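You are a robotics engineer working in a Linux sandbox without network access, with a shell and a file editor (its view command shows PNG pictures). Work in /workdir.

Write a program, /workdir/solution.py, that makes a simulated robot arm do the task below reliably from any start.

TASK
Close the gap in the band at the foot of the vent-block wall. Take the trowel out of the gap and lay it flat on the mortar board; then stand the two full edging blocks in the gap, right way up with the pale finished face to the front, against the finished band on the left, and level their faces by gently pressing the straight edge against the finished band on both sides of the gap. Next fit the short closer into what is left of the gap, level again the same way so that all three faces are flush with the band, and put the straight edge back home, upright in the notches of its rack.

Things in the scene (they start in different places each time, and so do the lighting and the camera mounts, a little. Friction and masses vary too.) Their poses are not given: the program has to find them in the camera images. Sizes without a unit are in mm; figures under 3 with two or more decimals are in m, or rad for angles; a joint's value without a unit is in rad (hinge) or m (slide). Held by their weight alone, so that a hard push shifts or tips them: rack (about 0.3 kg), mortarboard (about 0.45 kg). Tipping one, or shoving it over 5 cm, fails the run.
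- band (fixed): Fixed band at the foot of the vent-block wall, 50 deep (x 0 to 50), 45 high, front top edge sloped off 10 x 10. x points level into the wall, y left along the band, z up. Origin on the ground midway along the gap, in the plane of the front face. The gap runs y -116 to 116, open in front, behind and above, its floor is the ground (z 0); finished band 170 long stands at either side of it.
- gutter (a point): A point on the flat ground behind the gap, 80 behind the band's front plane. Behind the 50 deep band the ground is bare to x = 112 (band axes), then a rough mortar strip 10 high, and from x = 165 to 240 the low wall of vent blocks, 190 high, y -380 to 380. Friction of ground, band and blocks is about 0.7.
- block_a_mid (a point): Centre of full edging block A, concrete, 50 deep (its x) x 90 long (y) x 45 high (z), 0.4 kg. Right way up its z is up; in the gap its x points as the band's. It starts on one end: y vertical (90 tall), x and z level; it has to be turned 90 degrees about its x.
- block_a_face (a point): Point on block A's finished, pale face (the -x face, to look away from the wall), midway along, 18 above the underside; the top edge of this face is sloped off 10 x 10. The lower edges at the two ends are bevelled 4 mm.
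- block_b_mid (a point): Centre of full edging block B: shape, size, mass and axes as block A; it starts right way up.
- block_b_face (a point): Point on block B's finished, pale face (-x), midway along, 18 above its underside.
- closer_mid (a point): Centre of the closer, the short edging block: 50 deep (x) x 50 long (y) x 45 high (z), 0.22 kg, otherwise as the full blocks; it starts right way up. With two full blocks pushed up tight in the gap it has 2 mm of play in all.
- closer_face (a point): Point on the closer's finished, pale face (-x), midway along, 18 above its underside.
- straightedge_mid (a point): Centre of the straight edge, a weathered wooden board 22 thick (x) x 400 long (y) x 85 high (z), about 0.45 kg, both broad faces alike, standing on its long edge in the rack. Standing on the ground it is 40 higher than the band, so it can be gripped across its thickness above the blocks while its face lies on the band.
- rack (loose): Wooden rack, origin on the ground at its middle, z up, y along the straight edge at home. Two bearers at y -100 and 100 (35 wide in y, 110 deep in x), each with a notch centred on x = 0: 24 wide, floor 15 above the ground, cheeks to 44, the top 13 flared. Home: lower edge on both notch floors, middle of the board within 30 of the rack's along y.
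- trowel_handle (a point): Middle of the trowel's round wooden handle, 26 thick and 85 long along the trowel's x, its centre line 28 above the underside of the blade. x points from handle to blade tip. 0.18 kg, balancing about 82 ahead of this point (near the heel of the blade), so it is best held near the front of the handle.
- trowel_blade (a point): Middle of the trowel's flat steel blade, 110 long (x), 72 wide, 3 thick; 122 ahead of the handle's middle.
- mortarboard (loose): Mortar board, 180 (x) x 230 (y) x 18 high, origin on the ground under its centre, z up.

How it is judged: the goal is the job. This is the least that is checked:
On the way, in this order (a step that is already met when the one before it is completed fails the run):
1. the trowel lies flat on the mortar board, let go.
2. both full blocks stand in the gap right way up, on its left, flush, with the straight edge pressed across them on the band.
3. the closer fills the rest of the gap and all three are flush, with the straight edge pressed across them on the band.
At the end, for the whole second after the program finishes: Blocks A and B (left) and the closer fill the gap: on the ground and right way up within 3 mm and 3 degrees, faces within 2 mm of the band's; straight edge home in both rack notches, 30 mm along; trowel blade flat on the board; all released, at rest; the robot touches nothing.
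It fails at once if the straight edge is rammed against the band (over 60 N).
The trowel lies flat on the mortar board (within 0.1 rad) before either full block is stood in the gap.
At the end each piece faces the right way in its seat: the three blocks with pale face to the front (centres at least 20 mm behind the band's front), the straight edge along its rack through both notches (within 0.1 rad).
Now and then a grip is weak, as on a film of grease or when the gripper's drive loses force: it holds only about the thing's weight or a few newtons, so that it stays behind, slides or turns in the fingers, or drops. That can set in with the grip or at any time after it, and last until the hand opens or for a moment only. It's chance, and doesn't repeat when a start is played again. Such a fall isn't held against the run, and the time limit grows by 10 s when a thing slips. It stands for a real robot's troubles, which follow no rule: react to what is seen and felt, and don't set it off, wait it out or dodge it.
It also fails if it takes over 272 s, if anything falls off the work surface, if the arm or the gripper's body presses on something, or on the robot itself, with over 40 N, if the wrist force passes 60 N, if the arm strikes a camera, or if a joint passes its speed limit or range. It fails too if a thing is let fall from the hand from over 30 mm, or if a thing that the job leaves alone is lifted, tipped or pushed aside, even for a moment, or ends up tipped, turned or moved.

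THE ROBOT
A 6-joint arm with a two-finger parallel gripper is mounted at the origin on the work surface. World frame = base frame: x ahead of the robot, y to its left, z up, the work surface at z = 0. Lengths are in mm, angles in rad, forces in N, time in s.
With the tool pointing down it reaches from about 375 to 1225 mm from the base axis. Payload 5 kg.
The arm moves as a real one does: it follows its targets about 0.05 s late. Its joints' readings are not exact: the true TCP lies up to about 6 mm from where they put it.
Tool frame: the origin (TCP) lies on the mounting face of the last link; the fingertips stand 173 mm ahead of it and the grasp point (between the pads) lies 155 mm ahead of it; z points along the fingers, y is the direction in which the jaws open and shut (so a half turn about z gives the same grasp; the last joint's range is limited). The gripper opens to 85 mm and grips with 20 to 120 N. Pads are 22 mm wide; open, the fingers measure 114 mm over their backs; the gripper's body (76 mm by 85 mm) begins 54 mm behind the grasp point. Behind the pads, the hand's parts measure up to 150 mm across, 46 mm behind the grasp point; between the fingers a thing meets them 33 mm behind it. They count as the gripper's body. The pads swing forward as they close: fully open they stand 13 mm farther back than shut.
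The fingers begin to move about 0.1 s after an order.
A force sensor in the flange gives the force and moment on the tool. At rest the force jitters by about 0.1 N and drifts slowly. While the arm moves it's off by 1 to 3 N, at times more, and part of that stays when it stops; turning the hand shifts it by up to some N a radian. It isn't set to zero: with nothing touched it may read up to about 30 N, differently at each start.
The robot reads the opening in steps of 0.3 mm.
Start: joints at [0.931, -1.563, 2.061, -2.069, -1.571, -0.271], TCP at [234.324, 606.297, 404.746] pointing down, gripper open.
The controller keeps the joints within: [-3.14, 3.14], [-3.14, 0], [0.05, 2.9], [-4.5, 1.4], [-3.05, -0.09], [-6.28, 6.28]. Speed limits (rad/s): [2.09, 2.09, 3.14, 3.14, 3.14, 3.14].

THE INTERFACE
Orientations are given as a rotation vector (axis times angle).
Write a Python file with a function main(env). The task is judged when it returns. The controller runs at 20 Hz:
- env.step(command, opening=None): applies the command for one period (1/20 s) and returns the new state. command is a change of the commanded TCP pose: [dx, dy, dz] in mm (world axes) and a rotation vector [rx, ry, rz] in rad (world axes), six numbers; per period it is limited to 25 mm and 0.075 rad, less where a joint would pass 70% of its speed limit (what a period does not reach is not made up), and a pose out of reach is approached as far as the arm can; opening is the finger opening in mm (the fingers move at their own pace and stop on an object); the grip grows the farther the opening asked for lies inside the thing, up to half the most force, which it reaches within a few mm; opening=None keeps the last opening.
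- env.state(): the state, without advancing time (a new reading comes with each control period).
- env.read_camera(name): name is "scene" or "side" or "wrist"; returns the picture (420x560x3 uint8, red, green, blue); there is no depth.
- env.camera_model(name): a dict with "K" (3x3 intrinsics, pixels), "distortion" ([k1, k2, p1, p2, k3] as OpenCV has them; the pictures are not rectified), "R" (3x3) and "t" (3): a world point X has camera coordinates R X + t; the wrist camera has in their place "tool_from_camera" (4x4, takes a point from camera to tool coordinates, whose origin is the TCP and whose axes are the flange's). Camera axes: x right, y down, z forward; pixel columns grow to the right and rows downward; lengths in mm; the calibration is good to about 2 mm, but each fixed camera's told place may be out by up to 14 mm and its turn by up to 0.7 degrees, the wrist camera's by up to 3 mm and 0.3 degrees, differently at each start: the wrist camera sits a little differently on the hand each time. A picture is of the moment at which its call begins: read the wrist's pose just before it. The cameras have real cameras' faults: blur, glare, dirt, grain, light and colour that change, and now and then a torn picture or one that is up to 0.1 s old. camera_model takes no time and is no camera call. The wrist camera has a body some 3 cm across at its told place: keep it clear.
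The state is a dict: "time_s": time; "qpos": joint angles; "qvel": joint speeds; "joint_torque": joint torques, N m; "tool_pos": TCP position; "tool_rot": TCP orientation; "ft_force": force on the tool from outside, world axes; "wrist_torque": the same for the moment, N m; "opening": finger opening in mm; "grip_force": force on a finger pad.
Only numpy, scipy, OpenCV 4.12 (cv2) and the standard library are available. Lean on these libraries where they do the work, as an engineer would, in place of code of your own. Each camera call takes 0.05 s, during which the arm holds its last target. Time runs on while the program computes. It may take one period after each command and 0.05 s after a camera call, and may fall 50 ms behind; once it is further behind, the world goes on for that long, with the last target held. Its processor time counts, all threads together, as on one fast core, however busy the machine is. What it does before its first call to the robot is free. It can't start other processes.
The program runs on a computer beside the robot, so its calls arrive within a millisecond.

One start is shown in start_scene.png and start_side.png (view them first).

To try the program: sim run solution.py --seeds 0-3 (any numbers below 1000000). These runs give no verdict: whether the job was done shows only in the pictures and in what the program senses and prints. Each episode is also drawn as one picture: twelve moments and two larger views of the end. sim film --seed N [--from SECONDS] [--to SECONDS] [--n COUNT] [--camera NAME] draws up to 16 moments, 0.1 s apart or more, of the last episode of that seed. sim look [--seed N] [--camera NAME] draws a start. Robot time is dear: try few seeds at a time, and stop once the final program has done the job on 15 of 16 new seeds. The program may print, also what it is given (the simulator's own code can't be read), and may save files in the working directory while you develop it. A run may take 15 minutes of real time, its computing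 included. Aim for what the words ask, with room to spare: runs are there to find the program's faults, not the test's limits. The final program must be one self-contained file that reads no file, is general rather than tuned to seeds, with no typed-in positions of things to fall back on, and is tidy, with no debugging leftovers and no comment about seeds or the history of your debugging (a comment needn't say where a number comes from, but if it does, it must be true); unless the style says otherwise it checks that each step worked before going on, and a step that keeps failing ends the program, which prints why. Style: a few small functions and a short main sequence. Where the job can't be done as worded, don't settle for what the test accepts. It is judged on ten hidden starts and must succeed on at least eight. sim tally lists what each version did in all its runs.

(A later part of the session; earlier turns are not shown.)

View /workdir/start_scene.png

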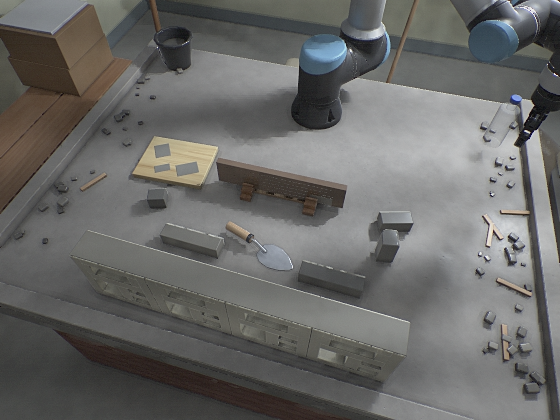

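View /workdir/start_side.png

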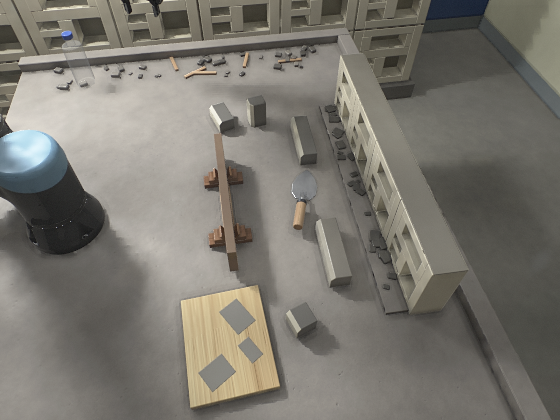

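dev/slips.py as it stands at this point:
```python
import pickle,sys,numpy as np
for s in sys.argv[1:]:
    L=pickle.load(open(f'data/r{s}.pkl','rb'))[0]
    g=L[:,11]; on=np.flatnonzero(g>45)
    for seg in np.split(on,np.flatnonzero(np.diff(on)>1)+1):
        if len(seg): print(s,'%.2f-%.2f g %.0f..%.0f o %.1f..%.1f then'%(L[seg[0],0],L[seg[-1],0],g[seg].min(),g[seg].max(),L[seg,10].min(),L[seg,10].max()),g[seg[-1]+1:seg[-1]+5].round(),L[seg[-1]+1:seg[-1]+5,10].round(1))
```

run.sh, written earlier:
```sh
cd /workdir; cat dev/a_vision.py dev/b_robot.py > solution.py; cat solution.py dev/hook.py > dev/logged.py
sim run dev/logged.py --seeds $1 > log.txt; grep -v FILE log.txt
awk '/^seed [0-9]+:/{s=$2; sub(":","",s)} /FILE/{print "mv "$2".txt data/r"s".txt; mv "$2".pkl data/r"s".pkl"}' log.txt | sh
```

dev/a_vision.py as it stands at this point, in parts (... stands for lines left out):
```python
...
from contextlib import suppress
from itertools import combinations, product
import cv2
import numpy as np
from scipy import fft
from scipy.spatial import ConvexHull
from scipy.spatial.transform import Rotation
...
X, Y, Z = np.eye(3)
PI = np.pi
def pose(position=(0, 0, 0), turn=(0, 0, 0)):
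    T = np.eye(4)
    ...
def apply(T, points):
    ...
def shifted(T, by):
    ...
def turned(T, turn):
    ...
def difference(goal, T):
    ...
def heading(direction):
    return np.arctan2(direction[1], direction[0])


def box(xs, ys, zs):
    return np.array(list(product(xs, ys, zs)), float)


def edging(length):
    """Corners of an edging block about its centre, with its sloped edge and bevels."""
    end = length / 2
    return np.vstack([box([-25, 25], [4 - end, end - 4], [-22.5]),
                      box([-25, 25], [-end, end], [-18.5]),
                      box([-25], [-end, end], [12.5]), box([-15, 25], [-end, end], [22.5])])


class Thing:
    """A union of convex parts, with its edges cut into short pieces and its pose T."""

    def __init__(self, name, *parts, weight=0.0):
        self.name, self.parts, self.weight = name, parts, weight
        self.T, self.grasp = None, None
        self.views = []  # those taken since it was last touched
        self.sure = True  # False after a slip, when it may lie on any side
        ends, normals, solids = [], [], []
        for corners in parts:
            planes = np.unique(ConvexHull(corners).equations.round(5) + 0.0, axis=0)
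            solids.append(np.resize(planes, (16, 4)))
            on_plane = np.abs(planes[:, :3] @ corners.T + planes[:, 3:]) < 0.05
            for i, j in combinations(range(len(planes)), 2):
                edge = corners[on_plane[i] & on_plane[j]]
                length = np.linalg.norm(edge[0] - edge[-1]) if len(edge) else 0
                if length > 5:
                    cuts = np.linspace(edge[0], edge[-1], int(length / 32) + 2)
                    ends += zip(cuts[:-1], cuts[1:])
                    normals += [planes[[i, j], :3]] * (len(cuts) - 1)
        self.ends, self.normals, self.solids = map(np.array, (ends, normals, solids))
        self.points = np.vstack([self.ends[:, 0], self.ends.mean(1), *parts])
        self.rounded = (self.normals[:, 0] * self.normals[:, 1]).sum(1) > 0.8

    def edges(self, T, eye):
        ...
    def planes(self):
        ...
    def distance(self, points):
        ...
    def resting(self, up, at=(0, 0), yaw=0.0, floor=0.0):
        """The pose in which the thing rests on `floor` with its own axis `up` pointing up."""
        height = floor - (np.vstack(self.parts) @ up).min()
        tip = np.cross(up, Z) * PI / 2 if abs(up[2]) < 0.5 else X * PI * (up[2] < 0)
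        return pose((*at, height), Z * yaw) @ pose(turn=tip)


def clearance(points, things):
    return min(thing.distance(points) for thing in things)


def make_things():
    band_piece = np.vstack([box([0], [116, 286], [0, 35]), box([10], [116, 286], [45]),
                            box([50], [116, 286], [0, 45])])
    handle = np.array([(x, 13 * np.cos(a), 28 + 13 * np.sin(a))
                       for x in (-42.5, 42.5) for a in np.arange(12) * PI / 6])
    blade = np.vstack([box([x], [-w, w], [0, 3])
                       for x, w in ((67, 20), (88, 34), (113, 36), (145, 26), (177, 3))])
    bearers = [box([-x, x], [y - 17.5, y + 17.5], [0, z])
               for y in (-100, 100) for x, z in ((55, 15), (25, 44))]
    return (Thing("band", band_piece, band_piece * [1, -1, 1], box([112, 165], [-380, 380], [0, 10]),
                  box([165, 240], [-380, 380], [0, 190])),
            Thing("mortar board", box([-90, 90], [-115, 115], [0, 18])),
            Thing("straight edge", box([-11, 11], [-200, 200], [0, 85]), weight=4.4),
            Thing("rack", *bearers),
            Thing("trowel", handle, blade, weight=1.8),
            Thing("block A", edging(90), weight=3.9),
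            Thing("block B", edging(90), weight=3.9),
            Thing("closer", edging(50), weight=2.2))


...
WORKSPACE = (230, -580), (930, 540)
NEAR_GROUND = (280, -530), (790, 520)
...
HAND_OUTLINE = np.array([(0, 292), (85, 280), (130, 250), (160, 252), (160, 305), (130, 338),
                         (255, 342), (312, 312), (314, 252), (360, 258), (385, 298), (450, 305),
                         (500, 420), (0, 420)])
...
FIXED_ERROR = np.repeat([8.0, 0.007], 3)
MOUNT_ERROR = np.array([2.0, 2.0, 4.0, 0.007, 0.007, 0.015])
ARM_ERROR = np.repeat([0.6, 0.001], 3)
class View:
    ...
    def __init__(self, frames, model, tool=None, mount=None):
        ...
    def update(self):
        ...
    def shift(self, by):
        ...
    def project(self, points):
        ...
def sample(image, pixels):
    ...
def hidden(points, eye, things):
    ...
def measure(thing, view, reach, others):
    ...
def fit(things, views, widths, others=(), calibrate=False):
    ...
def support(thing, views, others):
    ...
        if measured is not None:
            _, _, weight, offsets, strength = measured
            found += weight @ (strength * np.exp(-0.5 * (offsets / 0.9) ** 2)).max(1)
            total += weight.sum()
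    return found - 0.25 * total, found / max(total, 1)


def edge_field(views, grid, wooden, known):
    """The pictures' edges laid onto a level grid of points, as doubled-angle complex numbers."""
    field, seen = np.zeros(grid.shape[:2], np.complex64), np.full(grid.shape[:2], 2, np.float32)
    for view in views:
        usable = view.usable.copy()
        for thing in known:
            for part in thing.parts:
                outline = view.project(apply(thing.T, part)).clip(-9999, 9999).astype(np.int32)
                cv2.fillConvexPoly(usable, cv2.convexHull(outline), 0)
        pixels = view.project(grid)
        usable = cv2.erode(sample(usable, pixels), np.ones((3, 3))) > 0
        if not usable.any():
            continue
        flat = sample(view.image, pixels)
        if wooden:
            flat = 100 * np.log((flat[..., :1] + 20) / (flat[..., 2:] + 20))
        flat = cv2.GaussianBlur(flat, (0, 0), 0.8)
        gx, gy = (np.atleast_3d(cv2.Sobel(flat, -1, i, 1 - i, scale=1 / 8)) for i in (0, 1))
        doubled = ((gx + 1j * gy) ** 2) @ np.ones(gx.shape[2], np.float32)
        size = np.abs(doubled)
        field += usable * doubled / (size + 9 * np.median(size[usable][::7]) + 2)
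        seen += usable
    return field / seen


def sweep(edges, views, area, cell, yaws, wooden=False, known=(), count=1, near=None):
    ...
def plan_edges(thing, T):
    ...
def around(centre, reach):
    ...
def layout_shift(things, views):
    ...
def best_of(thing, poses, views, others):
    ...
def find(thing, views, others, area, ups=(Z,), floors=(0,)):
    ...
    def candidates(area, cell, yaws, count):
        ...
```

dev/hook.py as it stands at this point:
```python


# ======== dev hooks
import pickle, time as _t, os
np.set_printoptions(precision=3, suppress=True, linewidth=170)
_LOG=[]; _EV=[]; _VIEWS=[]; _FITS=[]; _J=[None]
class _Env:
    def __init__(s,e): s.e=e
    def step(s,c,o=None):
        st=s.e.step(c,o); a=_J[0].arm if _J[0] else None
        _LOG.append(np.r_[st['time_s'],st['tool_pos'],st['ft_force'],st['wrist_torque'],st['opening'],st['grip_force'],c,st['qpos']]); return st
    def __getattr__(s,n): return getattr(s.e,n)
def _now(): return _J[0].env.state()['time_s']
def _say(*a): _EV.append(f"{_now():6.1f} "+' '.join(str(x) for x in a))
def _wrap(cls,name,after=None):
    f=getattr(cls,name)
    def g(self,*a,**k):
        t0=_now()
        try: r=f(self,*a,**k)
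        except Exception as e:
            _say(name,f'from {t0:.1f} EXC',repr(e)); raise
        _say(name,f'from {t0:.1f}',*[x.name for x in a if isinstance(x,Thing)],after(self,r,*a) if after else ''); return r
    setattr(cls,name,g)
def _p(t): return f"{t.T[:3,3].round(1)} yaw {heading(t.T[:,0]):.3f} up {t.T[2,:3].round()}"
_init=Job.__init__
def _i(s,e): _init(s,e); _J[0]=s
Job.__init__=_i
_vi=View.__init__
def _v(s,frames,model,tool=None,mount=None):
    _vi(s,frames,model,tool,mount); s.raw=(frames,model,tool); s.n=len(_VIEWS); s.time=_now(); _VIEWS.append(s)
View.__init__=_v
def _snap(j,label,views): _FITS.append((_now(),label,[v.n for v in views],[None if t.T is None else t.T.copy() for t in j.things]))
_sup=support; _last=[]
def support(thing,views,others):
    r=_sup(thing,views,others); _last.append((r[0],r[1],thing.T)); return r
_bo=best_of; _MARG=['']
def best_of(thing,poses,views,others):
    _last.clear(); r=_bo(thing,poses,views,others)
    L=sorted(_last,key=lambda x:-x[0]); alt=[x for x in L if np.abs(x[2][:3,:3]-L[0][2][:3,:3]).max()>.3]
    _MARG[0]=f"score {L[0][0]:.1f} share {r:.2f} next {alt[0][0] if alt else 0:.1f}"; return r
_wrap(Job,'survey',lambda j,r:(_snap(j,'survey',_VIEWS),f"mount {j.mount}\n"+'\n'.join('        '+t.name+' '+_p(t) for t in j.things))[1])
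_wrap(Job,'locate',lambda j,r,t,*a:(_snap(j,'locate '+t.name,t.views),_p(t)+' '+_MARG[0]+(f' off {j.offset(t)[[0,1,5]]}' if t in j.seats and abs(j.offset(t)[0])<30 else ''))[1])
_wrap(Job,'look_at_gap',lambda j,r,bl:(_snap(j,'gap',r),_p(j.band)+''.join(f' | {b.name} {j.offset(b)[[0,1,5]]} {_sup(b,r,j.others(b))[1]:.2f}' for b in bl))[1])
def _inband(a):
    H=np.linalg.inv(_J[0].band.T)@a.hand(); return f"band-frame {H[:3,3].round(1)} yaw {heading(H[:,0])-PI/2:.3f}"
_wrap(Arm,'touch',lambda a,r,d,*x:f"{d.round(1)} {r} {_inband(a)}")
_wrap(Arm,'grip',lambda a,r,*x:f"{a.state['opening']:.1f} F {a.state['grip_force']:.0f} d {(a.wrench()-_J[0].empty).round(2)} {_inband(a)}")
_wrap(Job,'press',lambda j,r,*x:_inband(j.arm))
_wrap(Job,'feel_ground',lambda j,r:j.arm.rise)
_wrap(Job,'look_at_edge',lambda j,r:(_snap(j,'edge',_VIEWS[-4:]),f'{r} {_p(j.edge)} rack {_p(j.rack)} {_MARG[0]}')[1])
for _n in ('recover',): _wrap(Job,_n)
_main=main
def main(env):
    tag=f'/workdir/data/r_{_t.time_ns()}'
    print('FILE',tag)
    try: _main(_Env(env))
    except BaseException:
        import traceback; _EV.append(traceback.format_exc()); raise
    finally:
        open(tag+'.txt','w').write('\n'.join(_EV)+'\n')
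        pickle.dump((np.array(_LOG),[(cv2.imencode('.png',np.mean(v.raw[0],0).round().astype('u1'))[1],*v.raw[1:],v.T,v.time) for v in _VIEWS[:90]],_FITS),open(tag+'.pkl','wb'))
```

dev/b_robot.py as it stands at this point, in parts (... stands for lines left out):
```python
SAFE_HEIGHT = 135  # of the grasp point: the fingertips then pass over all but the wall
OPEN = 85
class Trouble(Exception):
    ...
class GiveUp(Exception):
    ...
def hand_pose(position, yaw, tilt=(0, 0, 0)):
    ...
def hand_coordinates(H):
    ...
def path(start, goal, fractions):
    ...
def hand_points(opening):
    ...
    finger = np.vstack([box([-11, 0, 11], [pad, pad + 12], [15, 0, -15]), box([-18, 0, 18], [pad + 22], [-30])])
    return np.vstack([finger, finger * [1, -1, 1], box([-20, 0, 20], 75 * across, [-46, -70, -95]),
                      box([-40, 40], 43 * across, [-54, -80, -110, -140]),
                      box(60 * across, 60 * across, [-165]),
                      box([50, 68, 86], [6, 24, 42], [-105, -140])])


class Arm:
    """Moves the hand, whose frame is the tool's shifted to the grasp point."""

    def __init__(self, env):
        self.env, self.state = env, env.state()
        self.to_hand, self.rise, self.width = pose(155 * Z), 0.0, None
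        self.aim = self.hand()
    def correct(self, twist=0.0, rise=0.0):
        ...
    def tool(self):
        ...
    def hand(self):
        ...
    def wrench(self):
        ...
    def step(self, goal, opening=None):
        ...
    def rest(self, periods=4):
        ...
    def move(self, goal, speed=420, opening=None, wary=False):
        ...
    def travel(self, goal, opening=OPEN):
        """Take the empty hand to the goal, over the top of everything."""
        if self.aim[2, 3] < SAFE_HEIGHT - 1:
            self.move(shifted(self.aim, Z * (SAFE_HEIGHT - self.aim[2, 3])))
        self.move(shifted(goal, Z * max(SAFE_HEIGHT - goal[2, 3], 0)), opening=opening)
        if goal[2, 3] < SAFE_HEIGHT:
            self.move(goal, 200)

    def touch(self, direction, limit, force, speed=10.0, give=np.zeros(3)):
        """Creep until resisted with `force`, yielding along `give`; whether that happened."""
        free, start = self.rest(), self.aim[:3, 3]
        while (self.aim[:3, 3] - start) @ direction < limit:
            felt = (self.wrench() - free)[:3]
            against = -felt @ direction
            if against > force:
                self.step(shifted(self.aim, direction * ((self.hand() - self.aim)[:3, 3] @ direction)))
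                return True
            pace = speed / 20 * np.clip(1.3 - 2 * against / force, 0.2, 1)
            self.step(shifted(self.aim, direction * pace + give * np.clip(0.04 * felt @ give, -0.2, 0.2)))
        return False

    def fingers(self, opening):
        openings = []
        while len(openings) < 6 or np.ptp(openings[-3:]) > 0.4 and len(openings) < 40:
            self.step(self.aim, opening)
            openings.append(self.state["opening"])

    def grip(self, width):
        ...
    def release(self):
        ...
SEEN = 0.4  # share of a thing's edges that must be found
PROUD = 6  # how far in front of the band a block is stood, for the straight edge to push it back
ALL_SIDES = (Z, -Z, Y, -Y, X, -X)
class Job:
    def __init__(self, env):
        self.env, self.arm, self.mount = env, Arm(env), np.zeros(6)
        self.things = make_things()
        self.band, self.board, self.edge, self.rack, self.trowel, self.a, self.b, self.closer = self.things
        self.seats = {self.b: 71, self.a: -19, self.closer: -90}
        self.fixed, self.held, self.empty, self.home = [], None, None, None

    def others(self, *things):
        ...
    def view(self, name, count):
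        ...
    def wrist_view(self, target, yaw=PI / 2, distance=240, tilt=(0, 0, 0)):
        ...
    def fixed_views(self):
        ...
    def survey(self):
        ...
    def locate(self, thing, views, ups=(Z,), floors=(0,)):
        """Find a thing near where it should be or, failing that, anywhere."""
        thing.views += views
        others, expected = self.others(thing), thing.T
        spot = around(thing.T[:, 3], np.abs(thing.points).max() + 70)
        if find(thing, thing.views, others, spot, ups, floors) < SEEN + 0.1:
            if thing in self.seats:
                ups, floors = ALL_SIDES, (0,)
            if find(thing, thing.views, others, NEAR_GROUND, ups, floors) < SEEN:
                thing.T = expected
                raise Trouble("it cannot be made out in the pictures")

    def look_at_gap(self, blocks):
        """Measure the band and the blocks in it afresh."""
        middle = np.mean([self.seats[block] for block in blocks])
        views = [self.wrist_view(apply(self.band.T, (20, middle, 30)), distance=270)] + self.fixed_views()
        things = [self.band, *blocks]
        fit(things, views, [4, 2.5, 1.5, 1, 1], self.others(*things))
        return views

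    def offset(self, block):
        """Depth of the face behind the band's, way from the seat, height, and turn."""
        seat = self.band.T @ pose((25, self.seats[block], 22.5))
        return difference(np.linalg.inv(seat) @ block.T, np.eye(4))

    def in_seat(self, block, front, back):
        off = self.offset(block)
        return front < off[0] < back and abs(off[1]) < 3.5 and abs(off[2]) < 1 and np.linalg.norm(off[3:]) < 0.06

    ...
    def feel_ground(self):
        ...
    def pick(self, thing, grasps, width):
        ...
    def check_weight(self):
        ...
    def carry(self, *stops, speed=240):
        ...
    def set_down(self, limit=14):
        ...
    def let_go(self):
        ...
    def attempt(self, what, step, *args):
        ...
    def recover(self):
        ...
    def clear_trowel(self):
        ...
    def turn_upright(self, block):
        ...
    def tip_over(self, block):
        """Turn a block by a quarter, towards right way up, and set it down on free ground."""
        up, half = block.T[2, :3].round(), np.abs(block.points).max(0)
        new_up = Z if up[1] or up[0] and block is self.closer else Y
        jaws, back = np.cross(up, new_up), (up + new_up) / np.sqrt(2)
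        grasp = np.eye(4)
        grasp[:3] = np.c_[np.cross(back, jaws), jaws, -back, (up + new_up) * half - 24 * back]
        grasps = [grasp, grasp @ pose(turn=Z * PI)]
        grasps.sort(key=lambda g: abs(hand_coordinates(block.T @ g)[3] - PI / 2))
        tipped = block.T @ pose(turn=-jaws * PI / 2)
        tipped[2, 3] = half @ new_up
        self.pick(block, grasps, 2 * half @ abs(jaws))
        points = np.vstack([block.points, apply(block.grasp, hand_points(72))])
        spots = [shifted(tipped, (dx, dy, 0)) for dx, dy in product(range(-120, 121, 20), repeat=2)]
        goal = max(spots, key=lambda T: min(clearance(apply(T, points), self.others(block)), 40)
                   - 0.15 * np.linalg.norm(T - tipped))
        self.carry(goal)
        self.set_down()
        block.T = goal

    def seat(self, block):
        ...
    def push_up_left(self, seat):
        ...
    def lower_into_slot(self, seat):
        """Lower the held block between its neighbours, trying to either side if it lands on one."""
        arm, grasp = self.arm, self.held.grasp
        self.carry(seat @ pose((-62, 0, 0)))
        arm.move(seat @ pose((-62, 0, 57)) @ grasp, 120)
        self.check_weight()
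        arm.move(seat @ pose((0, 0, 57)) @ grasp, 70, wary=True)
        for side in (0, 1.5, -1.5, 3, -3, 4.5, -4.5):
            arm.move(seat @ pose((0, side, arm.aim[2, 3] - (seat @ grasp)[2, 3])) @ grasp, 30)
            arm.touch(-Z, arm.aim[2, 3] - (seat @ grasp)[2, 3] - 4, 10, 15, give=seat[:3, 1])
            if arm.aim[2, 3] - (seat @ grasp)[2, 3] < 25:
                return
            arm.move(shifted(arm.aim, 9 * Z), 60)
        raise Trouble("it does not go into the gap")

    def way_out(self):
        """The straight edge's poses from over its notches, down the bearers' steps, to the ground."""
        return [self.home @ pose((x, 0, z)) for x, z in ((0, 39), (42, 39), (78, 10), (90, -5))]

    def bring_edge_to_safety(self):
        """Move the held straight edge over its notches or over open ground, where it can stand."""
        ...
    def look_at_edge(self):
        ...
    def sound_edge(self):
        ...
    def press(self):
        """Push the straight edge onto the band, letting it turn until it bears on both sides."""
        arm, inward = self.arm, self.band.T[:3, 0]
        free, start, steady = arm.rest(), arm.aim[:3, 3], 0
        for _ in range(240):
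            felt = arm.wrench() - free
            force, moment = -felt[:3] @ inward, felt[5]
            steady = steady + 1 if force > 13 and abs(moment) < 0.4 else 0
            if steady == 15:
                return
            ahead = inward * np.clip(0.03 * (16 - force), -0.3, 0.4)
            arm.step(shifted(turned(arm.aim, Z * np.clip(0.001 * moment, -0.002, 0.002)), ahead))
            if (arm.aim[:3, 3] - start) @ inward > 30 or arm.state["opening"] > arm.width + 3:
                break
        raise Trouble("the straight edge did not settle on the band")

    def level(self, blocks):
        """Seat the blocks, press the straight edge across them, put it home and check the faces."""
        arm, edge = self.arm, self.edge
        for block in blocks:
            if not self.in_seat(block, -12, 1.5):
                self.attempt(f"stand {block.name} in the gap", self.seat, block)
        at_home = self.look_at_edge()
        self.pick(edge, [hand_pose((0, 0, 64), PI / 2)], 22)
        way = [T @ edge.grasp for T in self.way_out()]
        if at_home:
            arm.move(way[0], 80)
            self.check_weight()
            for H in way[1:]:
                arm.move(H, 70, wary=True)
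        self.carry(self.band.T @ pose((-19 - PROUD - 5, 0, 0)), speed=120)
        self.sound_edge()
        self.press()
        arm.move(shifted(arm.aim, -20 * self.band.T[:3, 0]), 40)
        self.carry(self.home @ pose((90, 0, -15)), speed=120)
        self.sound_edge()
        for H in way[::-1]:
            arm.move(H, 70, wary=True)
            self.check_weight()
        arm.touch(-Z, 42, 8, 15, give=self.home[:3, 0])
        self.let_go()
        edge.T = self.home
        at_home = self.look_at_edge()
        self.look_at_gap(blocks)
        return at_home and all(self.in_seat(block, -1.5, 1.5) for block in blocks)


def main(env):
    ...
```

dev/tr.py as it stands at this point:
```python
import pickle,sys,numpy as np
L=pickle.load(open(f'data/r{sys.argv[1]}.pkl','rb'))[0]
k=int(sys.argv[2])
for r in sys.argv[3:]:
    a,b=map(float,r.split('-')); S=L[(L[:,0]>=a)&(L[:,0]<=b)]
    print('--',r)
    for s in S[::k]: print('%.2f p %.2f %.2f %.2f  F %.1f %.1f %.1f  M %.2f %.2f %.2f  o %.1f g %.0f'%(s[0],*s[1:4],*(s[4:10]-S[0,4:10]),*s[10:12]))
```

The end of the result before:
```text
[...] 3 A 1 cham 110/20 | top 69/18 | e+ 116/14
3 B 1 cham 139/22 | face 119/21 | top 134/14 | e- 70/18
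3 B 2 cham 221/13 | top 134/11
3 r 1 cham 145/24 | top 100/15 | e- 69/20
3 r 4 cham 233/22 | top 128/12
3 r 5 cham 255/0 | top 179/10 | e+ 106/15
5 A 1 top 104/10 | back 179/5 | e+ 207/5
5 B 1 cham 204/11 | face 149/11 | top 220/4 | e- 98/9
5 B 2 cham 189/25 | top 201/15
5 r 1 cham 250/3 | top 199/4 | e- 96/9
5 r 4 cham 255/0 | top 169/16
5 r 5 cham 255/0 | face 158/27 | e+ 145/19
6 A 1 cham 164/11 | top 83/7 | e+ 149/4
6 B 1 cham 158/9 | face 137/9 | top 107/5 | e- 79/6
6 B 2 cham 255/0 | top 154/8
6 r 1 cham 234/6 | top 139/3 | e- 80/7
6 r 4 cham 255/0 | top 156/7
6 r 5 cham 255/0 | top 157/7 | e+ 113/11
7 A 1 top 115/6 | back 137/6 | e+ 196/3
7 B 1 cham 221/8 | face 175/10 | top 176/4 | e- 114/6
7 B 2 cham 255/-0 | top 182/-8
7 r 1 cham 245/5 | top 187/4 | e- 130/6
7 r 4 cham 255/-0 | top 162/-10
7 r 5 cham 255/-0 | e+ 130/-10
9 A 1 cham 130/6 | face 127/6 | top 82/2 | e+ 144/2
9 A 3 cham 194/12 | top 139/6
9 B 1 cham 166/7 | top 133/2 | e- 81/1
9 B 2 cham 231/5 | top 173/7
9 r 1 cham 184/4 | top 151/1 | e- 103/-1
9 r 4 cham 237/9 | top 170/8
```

```bash
cd /workdir; python3 - <<'E'
s=open('dev/a_vision.py').read()
def rep(a,b,new):
    global s
    i=s.index(a); j=s.index(b,i) if b else len(s); s=s[:i]+new+s[j:]
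rep("def edging(length)","class Thing","")
s=s.replace('''def clearance(points''','''class Block(Thing):
    """An edging block about its centre, with its sloped edge and its bevels."""

    def __init__(self, name, length, weight, seat):
        end = length / 2
        corners = np.vstack([box([-25, 25], [4 - end, end - 4], [-22.5]), box([-25, 25], [-end, end], [-18.5]),
                             box([-25], [-end, end], [12.5]), box([-15, 25], [-end, end], [22.5])])
        super().__init__(name, corners, weight=weight)
        self.half, self.seat = corners.max(0), seat
        self.sure = True  # False after a slip, when it may lie on any side


def clearance(points''').replace("        self.sure = True  # False after a slip, when it may lie on any side\n        ends,","        ends,")
s=s.replace('''Thing("block A", edging(90), weight=3.9),
            Thing("block B", edging(90), weight=3.9),
            Thing("closer", edging(50), weight=2.2))''','''Block("block A", 90, weight=3.9, seat=-19),
            Block("block B", 90, weight=3.9, seat=71),
            Block("closer", 50, weight=2.2, seat=-90))''')
rep("def support(","def edge_field",'''def paleness(block, view, others):
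    """From -1 to 1: how much brighter or creamier the block's slope looks than its top."""
    along = np.linspace(-1, 1, 5) * (block.half[1] - 9)
    points = apply(block.T, [box([-20], along, [17.5]), box([-6], along, [22.5])])
    eye, pixels = view.T[:3, 3], view.project(points)
    sight = (eye - points[0, 2]) @ block.T[:3, :3]
    if (min(sight[2], (sight[2] - sight[0]) / np.sqrt(2)) < 0.25 * np.linalg.norm(sight)
            or not sample(view.usable, pixels).all() or hidden(points[:, 2], eye, [block, *others]).any()):
        return 0.0
    slope, top = np.log(sample(view.image, pixels).mean(1) + 1)
    red, green, blue = slope - top
    return np.tanh(max(green / 0.3, ((red + green) / 2 - blue) / 0.07))


def support(thing, views, others):
    """How well the pictures bear the thing's pose out: a score, and the share of edges found."""
    found = total = pale = 0.0
    for view in views:
        measured = measure(thing, view, 3, others)
        if measured is not None:
            _, _, weight, offsets, strength = measured
            found += weight @ (strength * np.exp(-0.5 * (offsets / 0.9) ** 2)).max(1)
            total += weight.sum()
            pale += paleness(thing, view, others) if isinstance(thing, Block) else 0
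    return found - 0.25 * total + 2 * pale, found / max(total, 1)


''')
open('dev/a_vision.py','w').write(s)

s=open('dev/b_robot.py').read()
s=s.replace("        self.seats = {self.b: 71, self.a: -19, self.closer: -90}\n","").replace("self.seats[block]","block.seat").replace("if thing in self.seats:","if isinstance(thing, Block):")
s=s.replace("up, half = block.T[2, :3].round(), np.abs(block.points).max(0)","up, half = block.T[2, :3].round(), block.half")
rep("    def touch(self","    def fingers(",'''    def touch(self, direction, limit, force, speed=10.0):
        """Creep until resisted with `force`, then ease off; whether that happened within `limit`."""
        free, start = self.rest(), self.aim[:3, 3]
        while (self.aim[:3, 3] - start) @ direction < limit:
            against = (free - self.wrench())[:3] @ direction
            if against > force:
                self.step(shifted(self.aim, direction * ((self.hand() - self.aim)[:3, 3] @ direction)))
                self.rest(2)
                return True
            self.step(shifted(self.aim, direction * speed / 20 * np.clip(1.3 - 2 * against / force, 0.2, 1)))
        return False

    def ease_down(self, floor, across):
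        """Lower what is held into a slot, giving way across it and in yaw, until it goes no further."""
        free, heights = self.rest(), [self.aim[2, 3]]
        while heights[-1] > floor and (len(heights) < 15 or heights[-15] - heights[-1] > 0.4):
            felt = self.wrench() - free
            down = 0.7 if felt[2] < 2 else 0.015 * (9 - felt[2])
            side = np.clip(0.05 * beyond(felt[:3] @ across, 0.8), -0.2, 0.2)
            turn = np.clip(0.004 * beyond(felt[5], 0.04), -0.001, 0.001)
            self.step(shifted(turned(self.aim, turn * Z), side * across - down * Z))
            heights.append(self.aim[2, 3])
        self.step(shifted(self.aim, 0.3 * Z))

''')
s=s.replace('''class Arm:''','''def beyond(value, dead_band):
    return value - np.clip(value, -dead_band, dead_band)


class Arm:''')
rep("        for side in (0, 1.5","    def way_out",'''        seated = (seat @ grasp)[2, 3]
        for side in (0, 1.5, -1.5, 3, -3, 4.5, -4.5):
            arm.move(seat @ pose((0, side, arm.aim[2, 3] - seated)) @ grasp, 30)
            arm.ease_down(seated + 3, seat[:3, 1])
            if arm.aim[2, 3] < seated + 30:
                return
            arm.move(shifted(arm.aim, 8 * Z), 60)
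        raise Trouble("it does not go into the gap")

''')
rep("        for _ in range(240):","    def level(",'''        for _ in range(240):
            felt = arm.wrench() - free
            force, moment = -felt[:3] @ inward, felt[5]
            steady = steady + 1 if force > 13 and abs(moment) < 0.4 else 0
            if steady == 15 or (arm.aim[:3, 3] - start) @ inward > 30 or arm.state["opening"] > arm.width + 3:
                break
            ahead = inward * np.clip(0.03 * (16 - force), -0.3, 0.4)
            arm.step(shifted(turned(arm.aim, Z * np.clip(0.001 * moment, -0.002, 0.002)), ahead))
        for _ in range(8):
            arm.step(shifted(arm.aim, -0.6 * inward))
        arm.move(shifted(arm.aim, -16 * inward), 40)
        if steady < 15:
            raise Trouble("the straight edge did not settle on the band")

''')
s=s.replace("        arm.move(shifted(arm.aim, -20 * self.band.T[:3, 0]), 40)\n","")
s=s.replace('''        arm.touch(-Z, 42, 8, 15, give=self.home[:3, 0])
''','''        arm.ease_down((self.home @ edge.grasp)[2, 3] - 3, self.home[:3, 0])
        if arm.aim[2, 3] > (self.home @ edge.grasp)[2, 3] + 20:
            raise Trouble("the straight edge does not go into its notches")
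''')
s=s.replace("abs(off[1]) < 3.5","abs(off[1]) < 4")
open('dev/b_robot.py','w').write(s)
s=open('dev/hook.py').read()
s=s.replace("t in j.seats","isinstance(t,Block)").replace("_wrap(Arm,'grip'","_wrap(Arm,'ease_down',lambda a,r,*x:_inband(a))\n_wrap(Arm,'grip'")
open('dev/hook.py','w').write(s)
E
sh dev/run.sh 0; sh dev/run.sh 5-7;  python3 dev/slips.py 0 5 6 7 | grep -v "then \[0. 0. 0"; cat data/r0.txt
```

```text
seed 0: stopped at 53.38 s: the arm or the gripper's body pressed on something with over 40 N (gripper body/arm wrist3 on straightedge_c0) (53.38 s, 5.68 s of it while the program computed)
  peaks (forces smoothed over 0.04 s; joint_speed as a share of its limit): {'wrist_N': 44.9, 'joint_speed': 0.59}
  printed:
     24.1 s  done: lay the trowel on the board
     45.5 s  done: turn block A right way up
seed 0 drawn, picture: /workdir/pics/film_22_0.png
1 run
seed 5: ran (170.06 s, 10.36 s of it while the program computed)
  peaks (forces smoothed over 0.04 s; joint_speed as a share of its limit): {'wrist_N': 34.64, 'joint_speed': 0.49}
  printed:
     25.7 s  done: lay the trowel on the board
     48.3 s  done: turn block A right way up
     61.5 s  done: stand block B in the gap
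     79.3 s  done: stand block A in the gap
    113.3 s  done: level the two full blocks
    133.1 s  done: stand closer in the gap
    167.2 s  done: level all three blocks
seed 6: ran (235.68 s, 10.43 s of it while the program computed)
  peaks (forces smoothed over 0.04 s; joint_speed as a share of its limit): {'wrist_N': 21.52, 'joint_speed': 0.46}
  printed:
     25.7 s  done: lay the trowel on the board
     46.9 s  done: turn block A right way up
     59.4 s  stand block B in the gap: it met nothing on its left
     62.6 s  done: stand block B in the gap
     80.3 s  done: stand block A in the gap
    147.2 s  done: level the two full blocks
    165.6 s  done: stand closer in the gap
    232.6 s  done: level all three blocks
seed 7: ran (168.05 s, 9.1 s of it while the program computed)
  peaks (forces smoothed over 0.04 s; joint_speed as a share of its limit): {'wrist_N': 27.6, 'joint_speed': 0.48}
  printed:
     25.5 s  done: lay the trowel on the board
     47.3 s  done: turn block A right way up
     60.4 s  done: stand block B in the gap
     78.3 s  done: stand block A in the gap
    112.2 s  done: level the two full blocks
    131.4 s  done: stand closer in the gap
    165.4 s  done: level all three blocks
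seed 5 drawn, picture: /workdir/pics/film_25_5.png
seed 6 drawn, picture: /workdir/pics/film_25_6.png
seed 7 drawn, picture: /workdir/pics/film_25_7.png
3 run
6 52.83-55.03 g 56..64 o 49.0..49.2 then [40. 34. 32. 32.] [49.2 49.2 49.2 49.2]
  10.7 survey from 0.0 mount [ 1.107  0.634 -1.963  0.002 -0.001  0.022]
        band [641.6  -6.    0. ] yaw -0.053 up [0. 0. 1.]
        mortar board [ 407.7 -383.2    0. ] yaw -0.012 up [0. 0. 1.]
        straight edge [434.6 -20.2  15. ] yaw -0.054 up [0. 0. 1.]
        rack [435.2 -12.9   0. ] yaw -0.057 up [0. 0. 1.]
        trowel [630.5 -53.8   0. ] yaw 1.628 up [0. 0. 1.]
        block A [566.2 327.5  45. ] yaw 0.104 up [0. 1. 0.]
        block B [478.9 -36.   22.5] yaw -0.050 up [0. 0. 1.]
        closer [ 569.8 -341.1   22.5] yaw -0.162 up [0. 0. 1.]
  12.9 locate from 12.1 trowel [630.4 -53.9   0. ] yaw 1.627 up [0. 0. 1.] score 27.6 share 0.67 next 11.7
  14.9 grip from 14.5 23.9 F 59 d [-0.45  0.24  0.8   0.09  0.13 -0.01] band-frame [-11.6 -21.6  30. ] yaw 0.109
  22.4 touch from 20.6 [-0. -0. -1.] True band-frame [-210.4 -462.4   47.1] yaw 0.041
  25.0 locate from 24.6 trowel [ 409.6 -482.4   18. ] yaw 1.582 up [0. 0. 1.] score 10.3 share 0.55 next 3.6
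  29.5 touch from 28.0 [-0. -0. -1.] True band-frame [ 0.   0.  17.1] yaw 0.053
  29.5 feel_ground from 25.0 0.9031938021618089
  34.0 locate from 33.5 block A [566.5 327.6  45. ] yaw 0.104 up [0. 1. 0.] score 27.5 share 0.77 next 19.1
  36.3 grip from 35.9 49.2 F 62 d [ 0.95  0.34  2.64  0.5   0.08 -0.07] band-frame [-91.6 323.7  73.2] yaw 0.158
  41.8 touch from 40.2 [-0. -0. -1.] True band-frame [-97.  356.8  23.4] yaw 0.157
  46.3 locate from 46.0 block A [569.8 328.7  22.5] yaw 0.158 up [0. 0. 1.] score 13.1 share 0.70 next 9.8
  51.8 locate from 50.0 block B [428.3 -34.6  22.5] yaw -0.043 up [ 0.  0. -1.] score 19.4 share 0.48 next 19.1
Traceback (most recent call last):
  File "/workdir/dev/logged.py", line 981, in main
    try: _main(_Env(env))
         ~~~~~^^^^^^^^^^^
  File "/workdir/dev/logged.py", line 921, in main
    job.attempt("level the two full blocks", job.level, [job.b, job.a])
    ~~~~~~~~~~~^^^^^^^^^^^^^^^^^^^^^^^^^^^^^^^^^^^^^^^^^^^^^^^^^^^^^^^^
  File "/workdir/dev/logged.py", line 718, in attempt
    if step(*args):
       ~~~~^^^^^^^
  File "/workdir/dev/logged.py", line 887, in level
    self.attempt(f"stand {block.name} in the gap", self.seat, block)
    ~~~~~~~~~~~~^^^^^^^^^^^^^^^^^^^^^^^^^^^^^^^^^^^^^^^^^^^^^^^^^^^^
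  File "/workdir/dev/logged.py", line 718, in attempt
    if step(*args):
       ~~~~^^^^^^^
  File "/workdir/dev/logged.py", line 790, in seat
    if not self.turn_upright(block):
           ~~~~~~~~~~~~~~~~~^^^^^^^
  File "/workdir/dev/logged.py", line 762, in turn_upright
    self.tip_over(block)
    ~~~~~~~~~~~~~^^^^^^^
  File "/workdir/dev/logged.py", line 775, in tip_over
    self.pick(block, grasps, 2 * half @ abs(jaws))
    ~~~~~~~~~^^^^^^^^^^^^^^^^^^^^^^^^^^^^^^^^^^^^^
  File "/workdir/dev/logged.py", line 676, in pick
    self.arm.travel(thing.T @ thing.grasp, width + 22)
    ~~~~~~~~~~~~~~~^^^^^^^^^^^^^^^^^^^^^^^^^^^^^^^^^^^
  File "/workdir/dev/logged.py", line 523, in travel
    self.move(goal, 200)
    ~~~~~~~~~^^^^^^^^^^^
  File "/workdir/dev/logged.py", line 508, in move
    self.step(poses[i], opening)
    ~~~~~~~~~^^^^^^^^^^^^^^^^^^^
  File "/workdir/dev/logged.py", line 482, in step
    self.state = self.env.step(difference(goal @ to_tool, self.aim @ to_tool), opening)
                 ~~~~~~~~~~~~~^^^^^^^^^^^^^^^^^^^^^^^^^^^^^^^^^^^^^^^^^^^^^^^^^^^^^^^^^
  File "/workdir/dev/logged.py", line 934, in step
    st=s.e.step(c,o); a=_J[0].arm if _J[0] else None
Over: ended
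```

```bash
cd /workdir; sed -n '16,200p' data/r6.txt | cut -c1-230; grep -hE "gap |look_at_edge|ease|locate" data/r5.txt data/r7.txt | cut -c1-230; for s in 5 7; do python3 - $s <<'E'
import pickle,sys,numpy as np
L=pickle.load(open(f'data/r{sys.argv[1]}.pkl','rb'))[0]
d=np.linalg.norm(L[:,4:7]-np.array([np.median(L[max(0,i-20):i+20,4:7],0) for i in range(len(L))]),axis=1)
print([(round(L[i,0],2),round(d[i])) for i in np.flatnonzero(d>17)])
E
done
```

```text
  35.8 locate from 35.4 block A [437.5 314.9  45. ] yaw -0.009 up [0. 1. 0.] score 40.8 share 0.63 next 28.9
  38.1 grip from 37.7 49.2 F 62 d [ 0.47 -0.04  3.26  0.66  0.05 -0.06] band-frame [-202.8  312.3   73.2] yaw -0.003
  43.2 touch from 42.0 [-0. -0. -1.] True band-frame [-243.   345.6   28.5] yaw -0.003
  47.7 locate from 47.4 block A [398.2 311.5  22.5] yaw -0.014 up [0. 0. 1.] score 29.0 share 0.64 next 16.0
  50.9 locate from 50.4 block B [565.  350.4  22.5] yaw 0.441 up [0. 0. 1.] score 56.2 share 0.60 next 35.0
  52.9 grip from 52.5 49.0 F 64 d [-0.23  0.55  5.02 -0.01  0.21 -0.01] band-frame [-75.4 354.2  27.8] yaw 0.447
  59.4 touch from 56.5 [0. 1. 0.] False band-frame [19.  78.7 31.5] yaw -0.000
  60.8 touch from 59.4 [-0. -0. -1.] False band-frame [19.1 79.1 25.8] yaw 0.000
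  61.2 recover from 59.4 
  63.2 look_at_gap from 61.2 [637.9  -3.9   0. ] yaw -0.008 up [0. 0. 1.] | block B [-5.15   3.954  0.004] 0.50
  63.3 locate from 63.2 block B [658.2  64.9  22.5] yaw -0.007 up [0. 0. 1.] score 21.5 share 0.64 next 15.8 off [-5.201 -1.979  0.001]
  67.5 locate from 67.0 block A [398.2 311.4  22.5] yaw -0.014 up [0. 0. 1.] score 56.5 share 0.64 next 36.1
  69.4 grip from 69.0 49.2 F 61 d [-0.47 -0.72  6.42 -0.09  0.39  0.  ] band-frame [-242.   313.4   27.7] yaw -0.006
  77.7 touch from 76.5 [0. 1. 0.] True band-frame [ 18.6 -19.7  31.2] yaw -0.000
  78.5 touch from 77.7 [-0. -0. -1.] True band-frame [ 19.1 -19.7  27.5] yaw -0.000
  80.9 look_at_gap from 78.9 [637.7  -4.3   0. ] yaw -0.009 up [0. 0. 1.] | block A [-5.549  0.843  0.006] 0.61
  81.0 locate from 80.9 block A [657.  -22.6  22.5] yaw -0.003 up [0. 0. 1.] score 20.2 share 0.61 next 14.3 off [-5.554  0.843  0.006]
  84.1 look_at_edge from 81.0 True [434.6 -30.1  15. ] yaw 0.047 up [0. 0. 1.] rack [435.2 -39.7   0. ] yaw 0.050 up [0. 0. 1.] score 57.3 share 0.83 next 0.0
  85.9 grip from 85.5 21.5 F 59 d [ 0.02  0.06  1.27 -0.01 -0.14  0.02] band-frame [-202.7  -27.6   79.1] yaw 0.056
  92.8 touch from 91.6 [-0. -0. -1.] True band-frame [-30.    0.   63.7] yaw 0.000
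  97.6 press from 92.9 band-frame [-30.6   0.1  67.3] yaw -0.000
 100.6 touch from 99.4 [-0. -0. -1.] True band-frame [-112.9  -22.6   63.9] yaw 0.056
 108.8 ease_down from 105.1 band-frame [-202.9  -27.7   79.1] yaw 0.056
 112.5 look_at_edge from 109.2 True [434.7 -30.3  15. ] yaw 0.047 up [0. 0. 1.] rack [435.5 -40.    0. ] yaw 0.050 up [0. 0. 1.] score 56.7 share 0.83 next 0.0
 114.4 look_at_gap from 112.5 [638.3  -3.4   0. ] yaw -0.010 up [0. 0. 1.] | block B [-1.63  -2.216 -0.001] 0.68 | block A [-1.495 -2.634 -0.   ] 0.70
 117.6 look_at_edge from 114.4 True [434.7 -30.3  15. ] yaw 0.047 up [0. 0. 1.] rack [435.3 -39.7   0. ] yaw 0.049 up [0. 0. 1.] score 56.7 share 0.83 next 0.0
 119.4 grip from 119.0 21.5 F 59 d [ 0.19 -0.64  0.98 -0.02 -0.14  0.01] band-frame [-203.2  -28.8   79.1] yaw 0.057
 126.3 touch from 125.1 [-0. -0. -1.] True band-frame [-30.    0.   63.7] yaw 0.000
 131.0 press from 126.4 band-frame [-31.2   0.1  67.3] yaw 0.000
 134.0 touch from 132.8 [-0. -0. -1.] True band-frame [-113.4  -23.7   63.9] yaw 0.057
 142.2 ease_down from 138.5 band-frame [-203.4  -28.9   79.1] yaw 0.057
 145.9 look_at_edge from 142.6 True [434.7 -30.2  15. ] yaw 0.047 up [0. 0. 1.] rack [435.3 -39.6   0. ] yaw 0.051 up [0. 0. 1.] score 56.8 share 0.83 next 0.0
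 147.8 look_at_gap from 145.9 [638.   -3.6   0. ] yaw -0.009 up [0. 0. 1.] | block B [-1.365 -2.149 -0.   ] 0.61 | block A [-1.295 -2.527 -0.001] 0.68
 152.0 locate from 151.6 closer [ 540.4 -354.1   22.5] yaw -0.207 up [0. 0. 1.] score 38.1 share 0.59 next 27.7
 154.0 grip from 153.6 49.0 F 63 d [ 0.66  0.06  3.69  0.06 -0.11 -0.01] band-frame [ -94.1 -351.6   27.8] yaw -0.198
 163.2 ease_down from 159.0 band-frame [ 18.8 -90.2  29.8] yaw -0.000
 163.8 touch from 163.2 [-0. -0. -1.] True band-frame [ 19.1 -90.3  27.8] yaw 0.000
 166.2 look_at_gap from 164.2 [637.6  -5.2   0. ] yaw -0.011 up [0. 0. 1.] | closer [-5.053  0.392 -0.011] 0.68
 166.3 locate from 166.2 closer [656.6 -95.1  22.5] yaw -0.022 up [0. 0. 1.] score 18.1 share 0.68 next 12.8 off [-5.056  0.347 -0.011]
 169.3 look_at_edge from 166.3 True [434.7 -30.3  15. ] yaw 0.047 up [0. 0. 1.] rack [435.3 -40.1   0. ] yaw 0.050 up [0. 0. 1.] score 56.4 share 0.82 next 0.0
 171.2 grip from 170.8 21.5 F 59 d [ 0.53  0.04  0.79 -0.01 -0.15  0.02] band-frame [-202.5  -27.2   79.1] yaw 0.057
 178.0 touch from 176.8 [-0. -0. -1.] True band-frame [-30.    0.   63.7] yaw 0.000
 182.8 press from 178.2 band-frame [-30.6   0.1  67.3] yaw 0.001
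 185.8 touch from 184.6 [-0. -0. -1.] True band-frame [-112.7  -22.1   63.9] yaw 0.057
 194.0 ease_down from 190.3 band-frame [-202.7  -27.3   79.1] yaw 0.057
 197.8 look_at_edge from 194.4 True [434.7 -30.1  15. ] yaw 0.046 up [0. 0. 1.] rack [435.6 -39.9   0. ] yaw 0.051 up [0. 0. 1.] score 57.4 share 0.83 next 0.0
 199.7 look_at_gap from 197.8 [637.7  -4.9   0. ] yaw -0.008 up [0. 0. 1.] | block B [-1.631 -1.197  0.02 ] 0.60 | block A [-0.982 -0.821 -0.002] 0.63 | closer [-1.089  0.824  0.   ] 0.62
 202.8 look_at_edge from 199.7 True [434.7 -30.1  15. ] yaw 0.046 up [0. 0. 1.] rack [435.2 -39.9   0. ] yaw 0.050 up [0. 0. 1.] score 57.4 share 0.83 next 0.0
 204.6 grip from 204.2 21.5 F 59 d [ 0.26 -0.54  0.78 -0.04 -0.15  0.  ] band-frame [-202.7  -26.9   79.1] yaw 0.055
 211.5 touch from 210.3 [-0. -0. -1.] True band-frame [-30.    0.   63.7] yaw 0.000
 216.2 press from 211.6 band-frame [-30.8   0.1  67.3] yaw -0.001
 219.2 touch from 218.0 [-0. -0. -1.] True band-frame [-112.8  -21.9   63.9] yaw 0.055
 227.5 ease_down from 223.7 band-frame [-202.8  -26.9   79.1] yaw 0.055
 231.3 look_at_edge from 227.9 True [434.8 -30.2  15. ] yaw 0.046 up [0. 0. 1.] rack [435.5 -39.4   0. ] yaw 0.049 up [0. 0. 1.] score 56.7 share 0.83 next 0.0
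 233.3 look_at_gap from 231.3 [637.8  -5.    0. ] yaw -0.009 up [0. 0. 1.] | block B [-1.064 -1.141  0.   ] 0.60 | block A [-1.026 -0.833 -0.002] 0.64 | closer [-1.101  0.963 -0.   ] 0.64
  14.2 locate from 13.1 trowel [584.2 -41.1   0. ] yaw 1.075 up [0. 0. 1.] score 46.9 share 0.58 next 2.3
  27.5 locate from 26.2 trowel [ 390.7 -487.6   18. ] yaw 1.514 up [0. 0. 1.] score 11.4 share 0.48 next 2.7
  36.8 locate from 36.4 block A [426.9 322.7  45. ] yaw -0.415 up [0. 1. 0.] score 39.2 share 0.60 next 28.0
  49.2 locate from 48.9 block A [388.6 322.5  22.5] yaw -0.414 up [0. 0. 1.] score 37.3 share 0.75 next 18.6
  52.4 locate from 51.9 block B [563.  358.9  22.5] yaw 0.482 up [0. 0. 1.] score 59.2 share 0.63 next 32.3
  62.2 look_at_gap from 60.2 [644.8  23.6   0. ] yaw -0.018 up [0. 0. 1.] | block B [-4.473 -0.703  0.006] 0.74
  62.3 locate from 62.2 block B [666.7  93.5  22.5] yaw -0.012 up [0. 0. 1.] score 22.3 share 0.74 next 19.9 off [-4.474 -0.733  0.006]
  66.5 locate from 66.0 block A [388.6 322.6  22.5] yaw -0.414 up [0. 0. 1.] score 77.1 share 0.76 next 37.5
  79.9 look_at_gap from 77.9 [644.7  23.2   0. ] yaw -0.019 up [0. 0. 1.] | block A [-4.369 -1.978 -0.   ] 0.66
  80.0 locate from 79.9 block A [664.9   2.   22.5] yaw -0.019 up [0. 0. 1.] score 19.7 share 0.66 next 15.5 off [-4.366 -1.852 -0.   ]
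  83.2 look_at_edge from 80.0 True [423.2  -4.4  15. ] yaw -0.022 up [0. 0. 1.] rack [423.5 -13.6   0. ] yaw -0.030 up [0. 0. 1.] score 53.6 share 0.79 next 0.0
 108.4 ease_down from 104.6 band-frame [-221.2  -31.8   79. ] yaw -0.004
 112.1 look_at_edge from 108.8 True [423.7  -4.3  15. ] yaw -0.023 up [0. 0. 1.] rack [424.1 -13.8   0. ] yaw -0.030 up [0. 0. 1.] score 54.3 share 0.80 next 0.0
 113.9 look_at_gap from 112.1 [644.9  23.4   0. ] yaw -0.019 up [0. 0. 1.] | block B [-0.637  0.277 -0.001] 0.67 | block A [-0.325 -0.035  0.001] 0.66
 118.3 locate from 117.8 closer [ 577.6 -376.3   22.5] yaw -0.585 up [0. 0. 1.] score 44.8 share 0.61 next 27.1
 130.7 ease_down from 126.5 band-frame [ 18.8 -90.1  29.8] yaw -0.000
 133.7 look_at_gap from 131.7 [644.8  22.4   0. ] yaw -0.019 up [0. 0. 1.] | closer [-4.689 -0.547 -0.006] 0.70
 133.8 locate from 133.7 closer [663.4 -68.3  22.5] yaw -0.022 up [0. 0. 1.] score 15.0 share 0.69 next 8.3 off [-4.682 -0.334 -0.002]
 137.0 look_at_edge from 133.8 True [423.7  -4.2  15. ] yaw -0.023 up [0. 0. 1.] rack [424.2 -13.7   0. ] yaw -0.028 up [0. 0. 1.] score 54.2 share 0.80 next 0.0
 162.2 ease_down from 158.4 band-frame [-220.8  -31.    79. ] yaw -0.004
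 165.9 look_at_edge from 162.6 True [424.2  -4.3  15. ] yaw -0.023 up [0. 0. 1.] rack [424.6 -13.6   0. ] yaw -0.030 up [0. 0. 1.] score 54.8 share 0.80 next 0.0
 167.9 look_at_gap from 165.9 [644.6  22.6   0. ] yaw -0.019 up [0. 0. 1.] | block B [-0.277 -2.029 -0.004] 0.63 | block A [-0.121 -1.695  0.   ] 0.65 | closer [-0.53   2.013  0.009] 0.67
  14.4 locate from 13.3 trowel [626.4 -24.6   0. ] yaw 1.725 up [0. 0. 1.] score 49.7 share 0.60 next 16.8
  26.5 locate from 26.1 trowel [ 423.8 -481.5   18. ] yaw 1.702 up [0. 0. 1.] score 17.4 share 0.58 next 2.4
  35.7 locate from 35.3 block A [416.6 318.5  45. ] yaw -0.446 up [0. 1. 0.] score 43.2 share 0.65 next 33.7
  48.1 locate from 47.9 block A [358.9 318.2  22.5] yaw -0.444 up [0. 0. 1.] score 34.1 share 0.69 next 19.8
  51.3 locate from 50.8 block B [541.  347.7  22.5] yaw 0.506 up [0. 0. 1.] score 67.2 share 0.69 next 34.5
  61.0 look_at_gap from 59.0 [639.8  28.6   0. ] yaw -0.027 up [0. 0. 1.] | block B [-4.363 -2.684 -0.002] 0.71
  61.1 locate from 61.0 block B [662.3  96.4  22.5] yaw -0.029 up [0. 0. 1.] score 24.0 share 0.71 next 13.4 off [-4.366 -2.623 -0.002]
  65.3 locate from 64.9 block A [358.8 318.1  22.5] yaw -0.444 up [0. 0. 1.] score 68.2 share 0.69 next 37.5
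  78.9 look_at_gap from 76.9 [639.8  28.    0. ] yaw -0.027 up [0. 0. 1.] | block A [-4.466 -2.644  0.003] 0.65
  79.0 locate from 78.9 block A [659.8   5.8  22.5] yaw -0.025 up [0. 0. 1.] score 21.4 share 0.65 next 11.0 off [-4.47  -2.662  0.002]
  82.2 look_at_edge from 79.0 True [438.6 -30.9  15. ] yaw -0.021 up [0. 0. 1.] rack [438.5 -29.    0. ] yaw -0.023 up [0. 0. 1.] score 53.6 share 0.79 next 0.0
 107.3 ease_down from 103.5 band-frame [-199.6  -64.4   79. ] yaw 0.006
 111.0 look_at_edge from 107.7 True [439.9 -30.8  15. ] yaw -0.019 up [0. 0. 1.] rack [439.4 -29.4   0. ] yaw -0.021 up [0. 0. 1.] score 55.1 share 0.80 next 0.0
 112.8 look_at_gap from 111.0 [639.9  28.4   0. ] yaw -0.028 up [0. 0. 1.] | block B [-0.166 -2.495  0.003] 0.70 | block A [ 0.071 -1.861  0.001] 0.70
 117.1 locate from 116.6 closer [ 565.4 -352.1   22.5] yaw -0.300 up [0. 0. 1.] score 37.9 share 0.57 next 22.3
 129.0 ease_down from 124.8 band-frame [ 18.8 -90.4  29.8] yaw -0.000
 132.1 look_at_gap from 130.1 [639.8  27.7   0. ] yaw -0.027 up [0. 0. 1.] | closer [-4.526 -0.844 -0.013] 0.76
 132.2 locate from 132.1 closer [657.8 -63.6  22.5] yaw -0.041 up [0. 0. 1.] score 19.7 share 0.76 next 11.4 off [-4.524 -0.843 -0.014]
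 135.3 look_at_edge from 132.2 True [439.8 -30.9  15. ] yaw -0.019 up [0. 0. 1.] rack [439.4 -29.2   0. ] yaw -0.021 up [0. 0. 1.] score 53.7 share 0.79 next 0.0
 160.5 ease_down from 156.8 band-frame [-198.7  -64.3   79. ] yaw 0.008
 164.2 look_at_edge from 160.9 True [440.7 -31.1  15. ] yaw -0.017 up [0. 0. 1.] rack [440.4 -29.5   0. ] yaw -0.021 up [0. 0. 1.] score 50.9 share 0.77 next 0.0
 166.1 look_at_gap from 164.2 [639.9  27.9   0. ] yaw -0.026 up [0. 0. 1.] | block B [-0.266 -2.249  0.005] 0.68 | block A [-0.009 -1.757  0.001] 0.64 | closer [-0.122 -0.187 -0.001] 0.66
[(np.float64(31.92), 18), (np.float64(31.97), 21), (np.float64(44.16), 20), (np.float64(91.96), 20), (np.float64(99.96), 18), (np.float64(107.66), 43), (np.float64(107.71), 31), (np.float64(131.17), 21), (np.float64(145.78), 19), (np.float64(161.48), 41), (np.float64(161.53), 31)]
[(np.float64(30.86), 18), (np.float64(30.91), 21), (np.float64(43.17), 22), (np.float64(76.38), 20), (np.float64(90.9), 19), (np.float64(106.6), 33), (np.float64(106.65), 26), (np.float64(129.53), 20), (np.float64(144.05), 19), (np.float64(159.8), 24), (np.float64(159.85), 27)]
```

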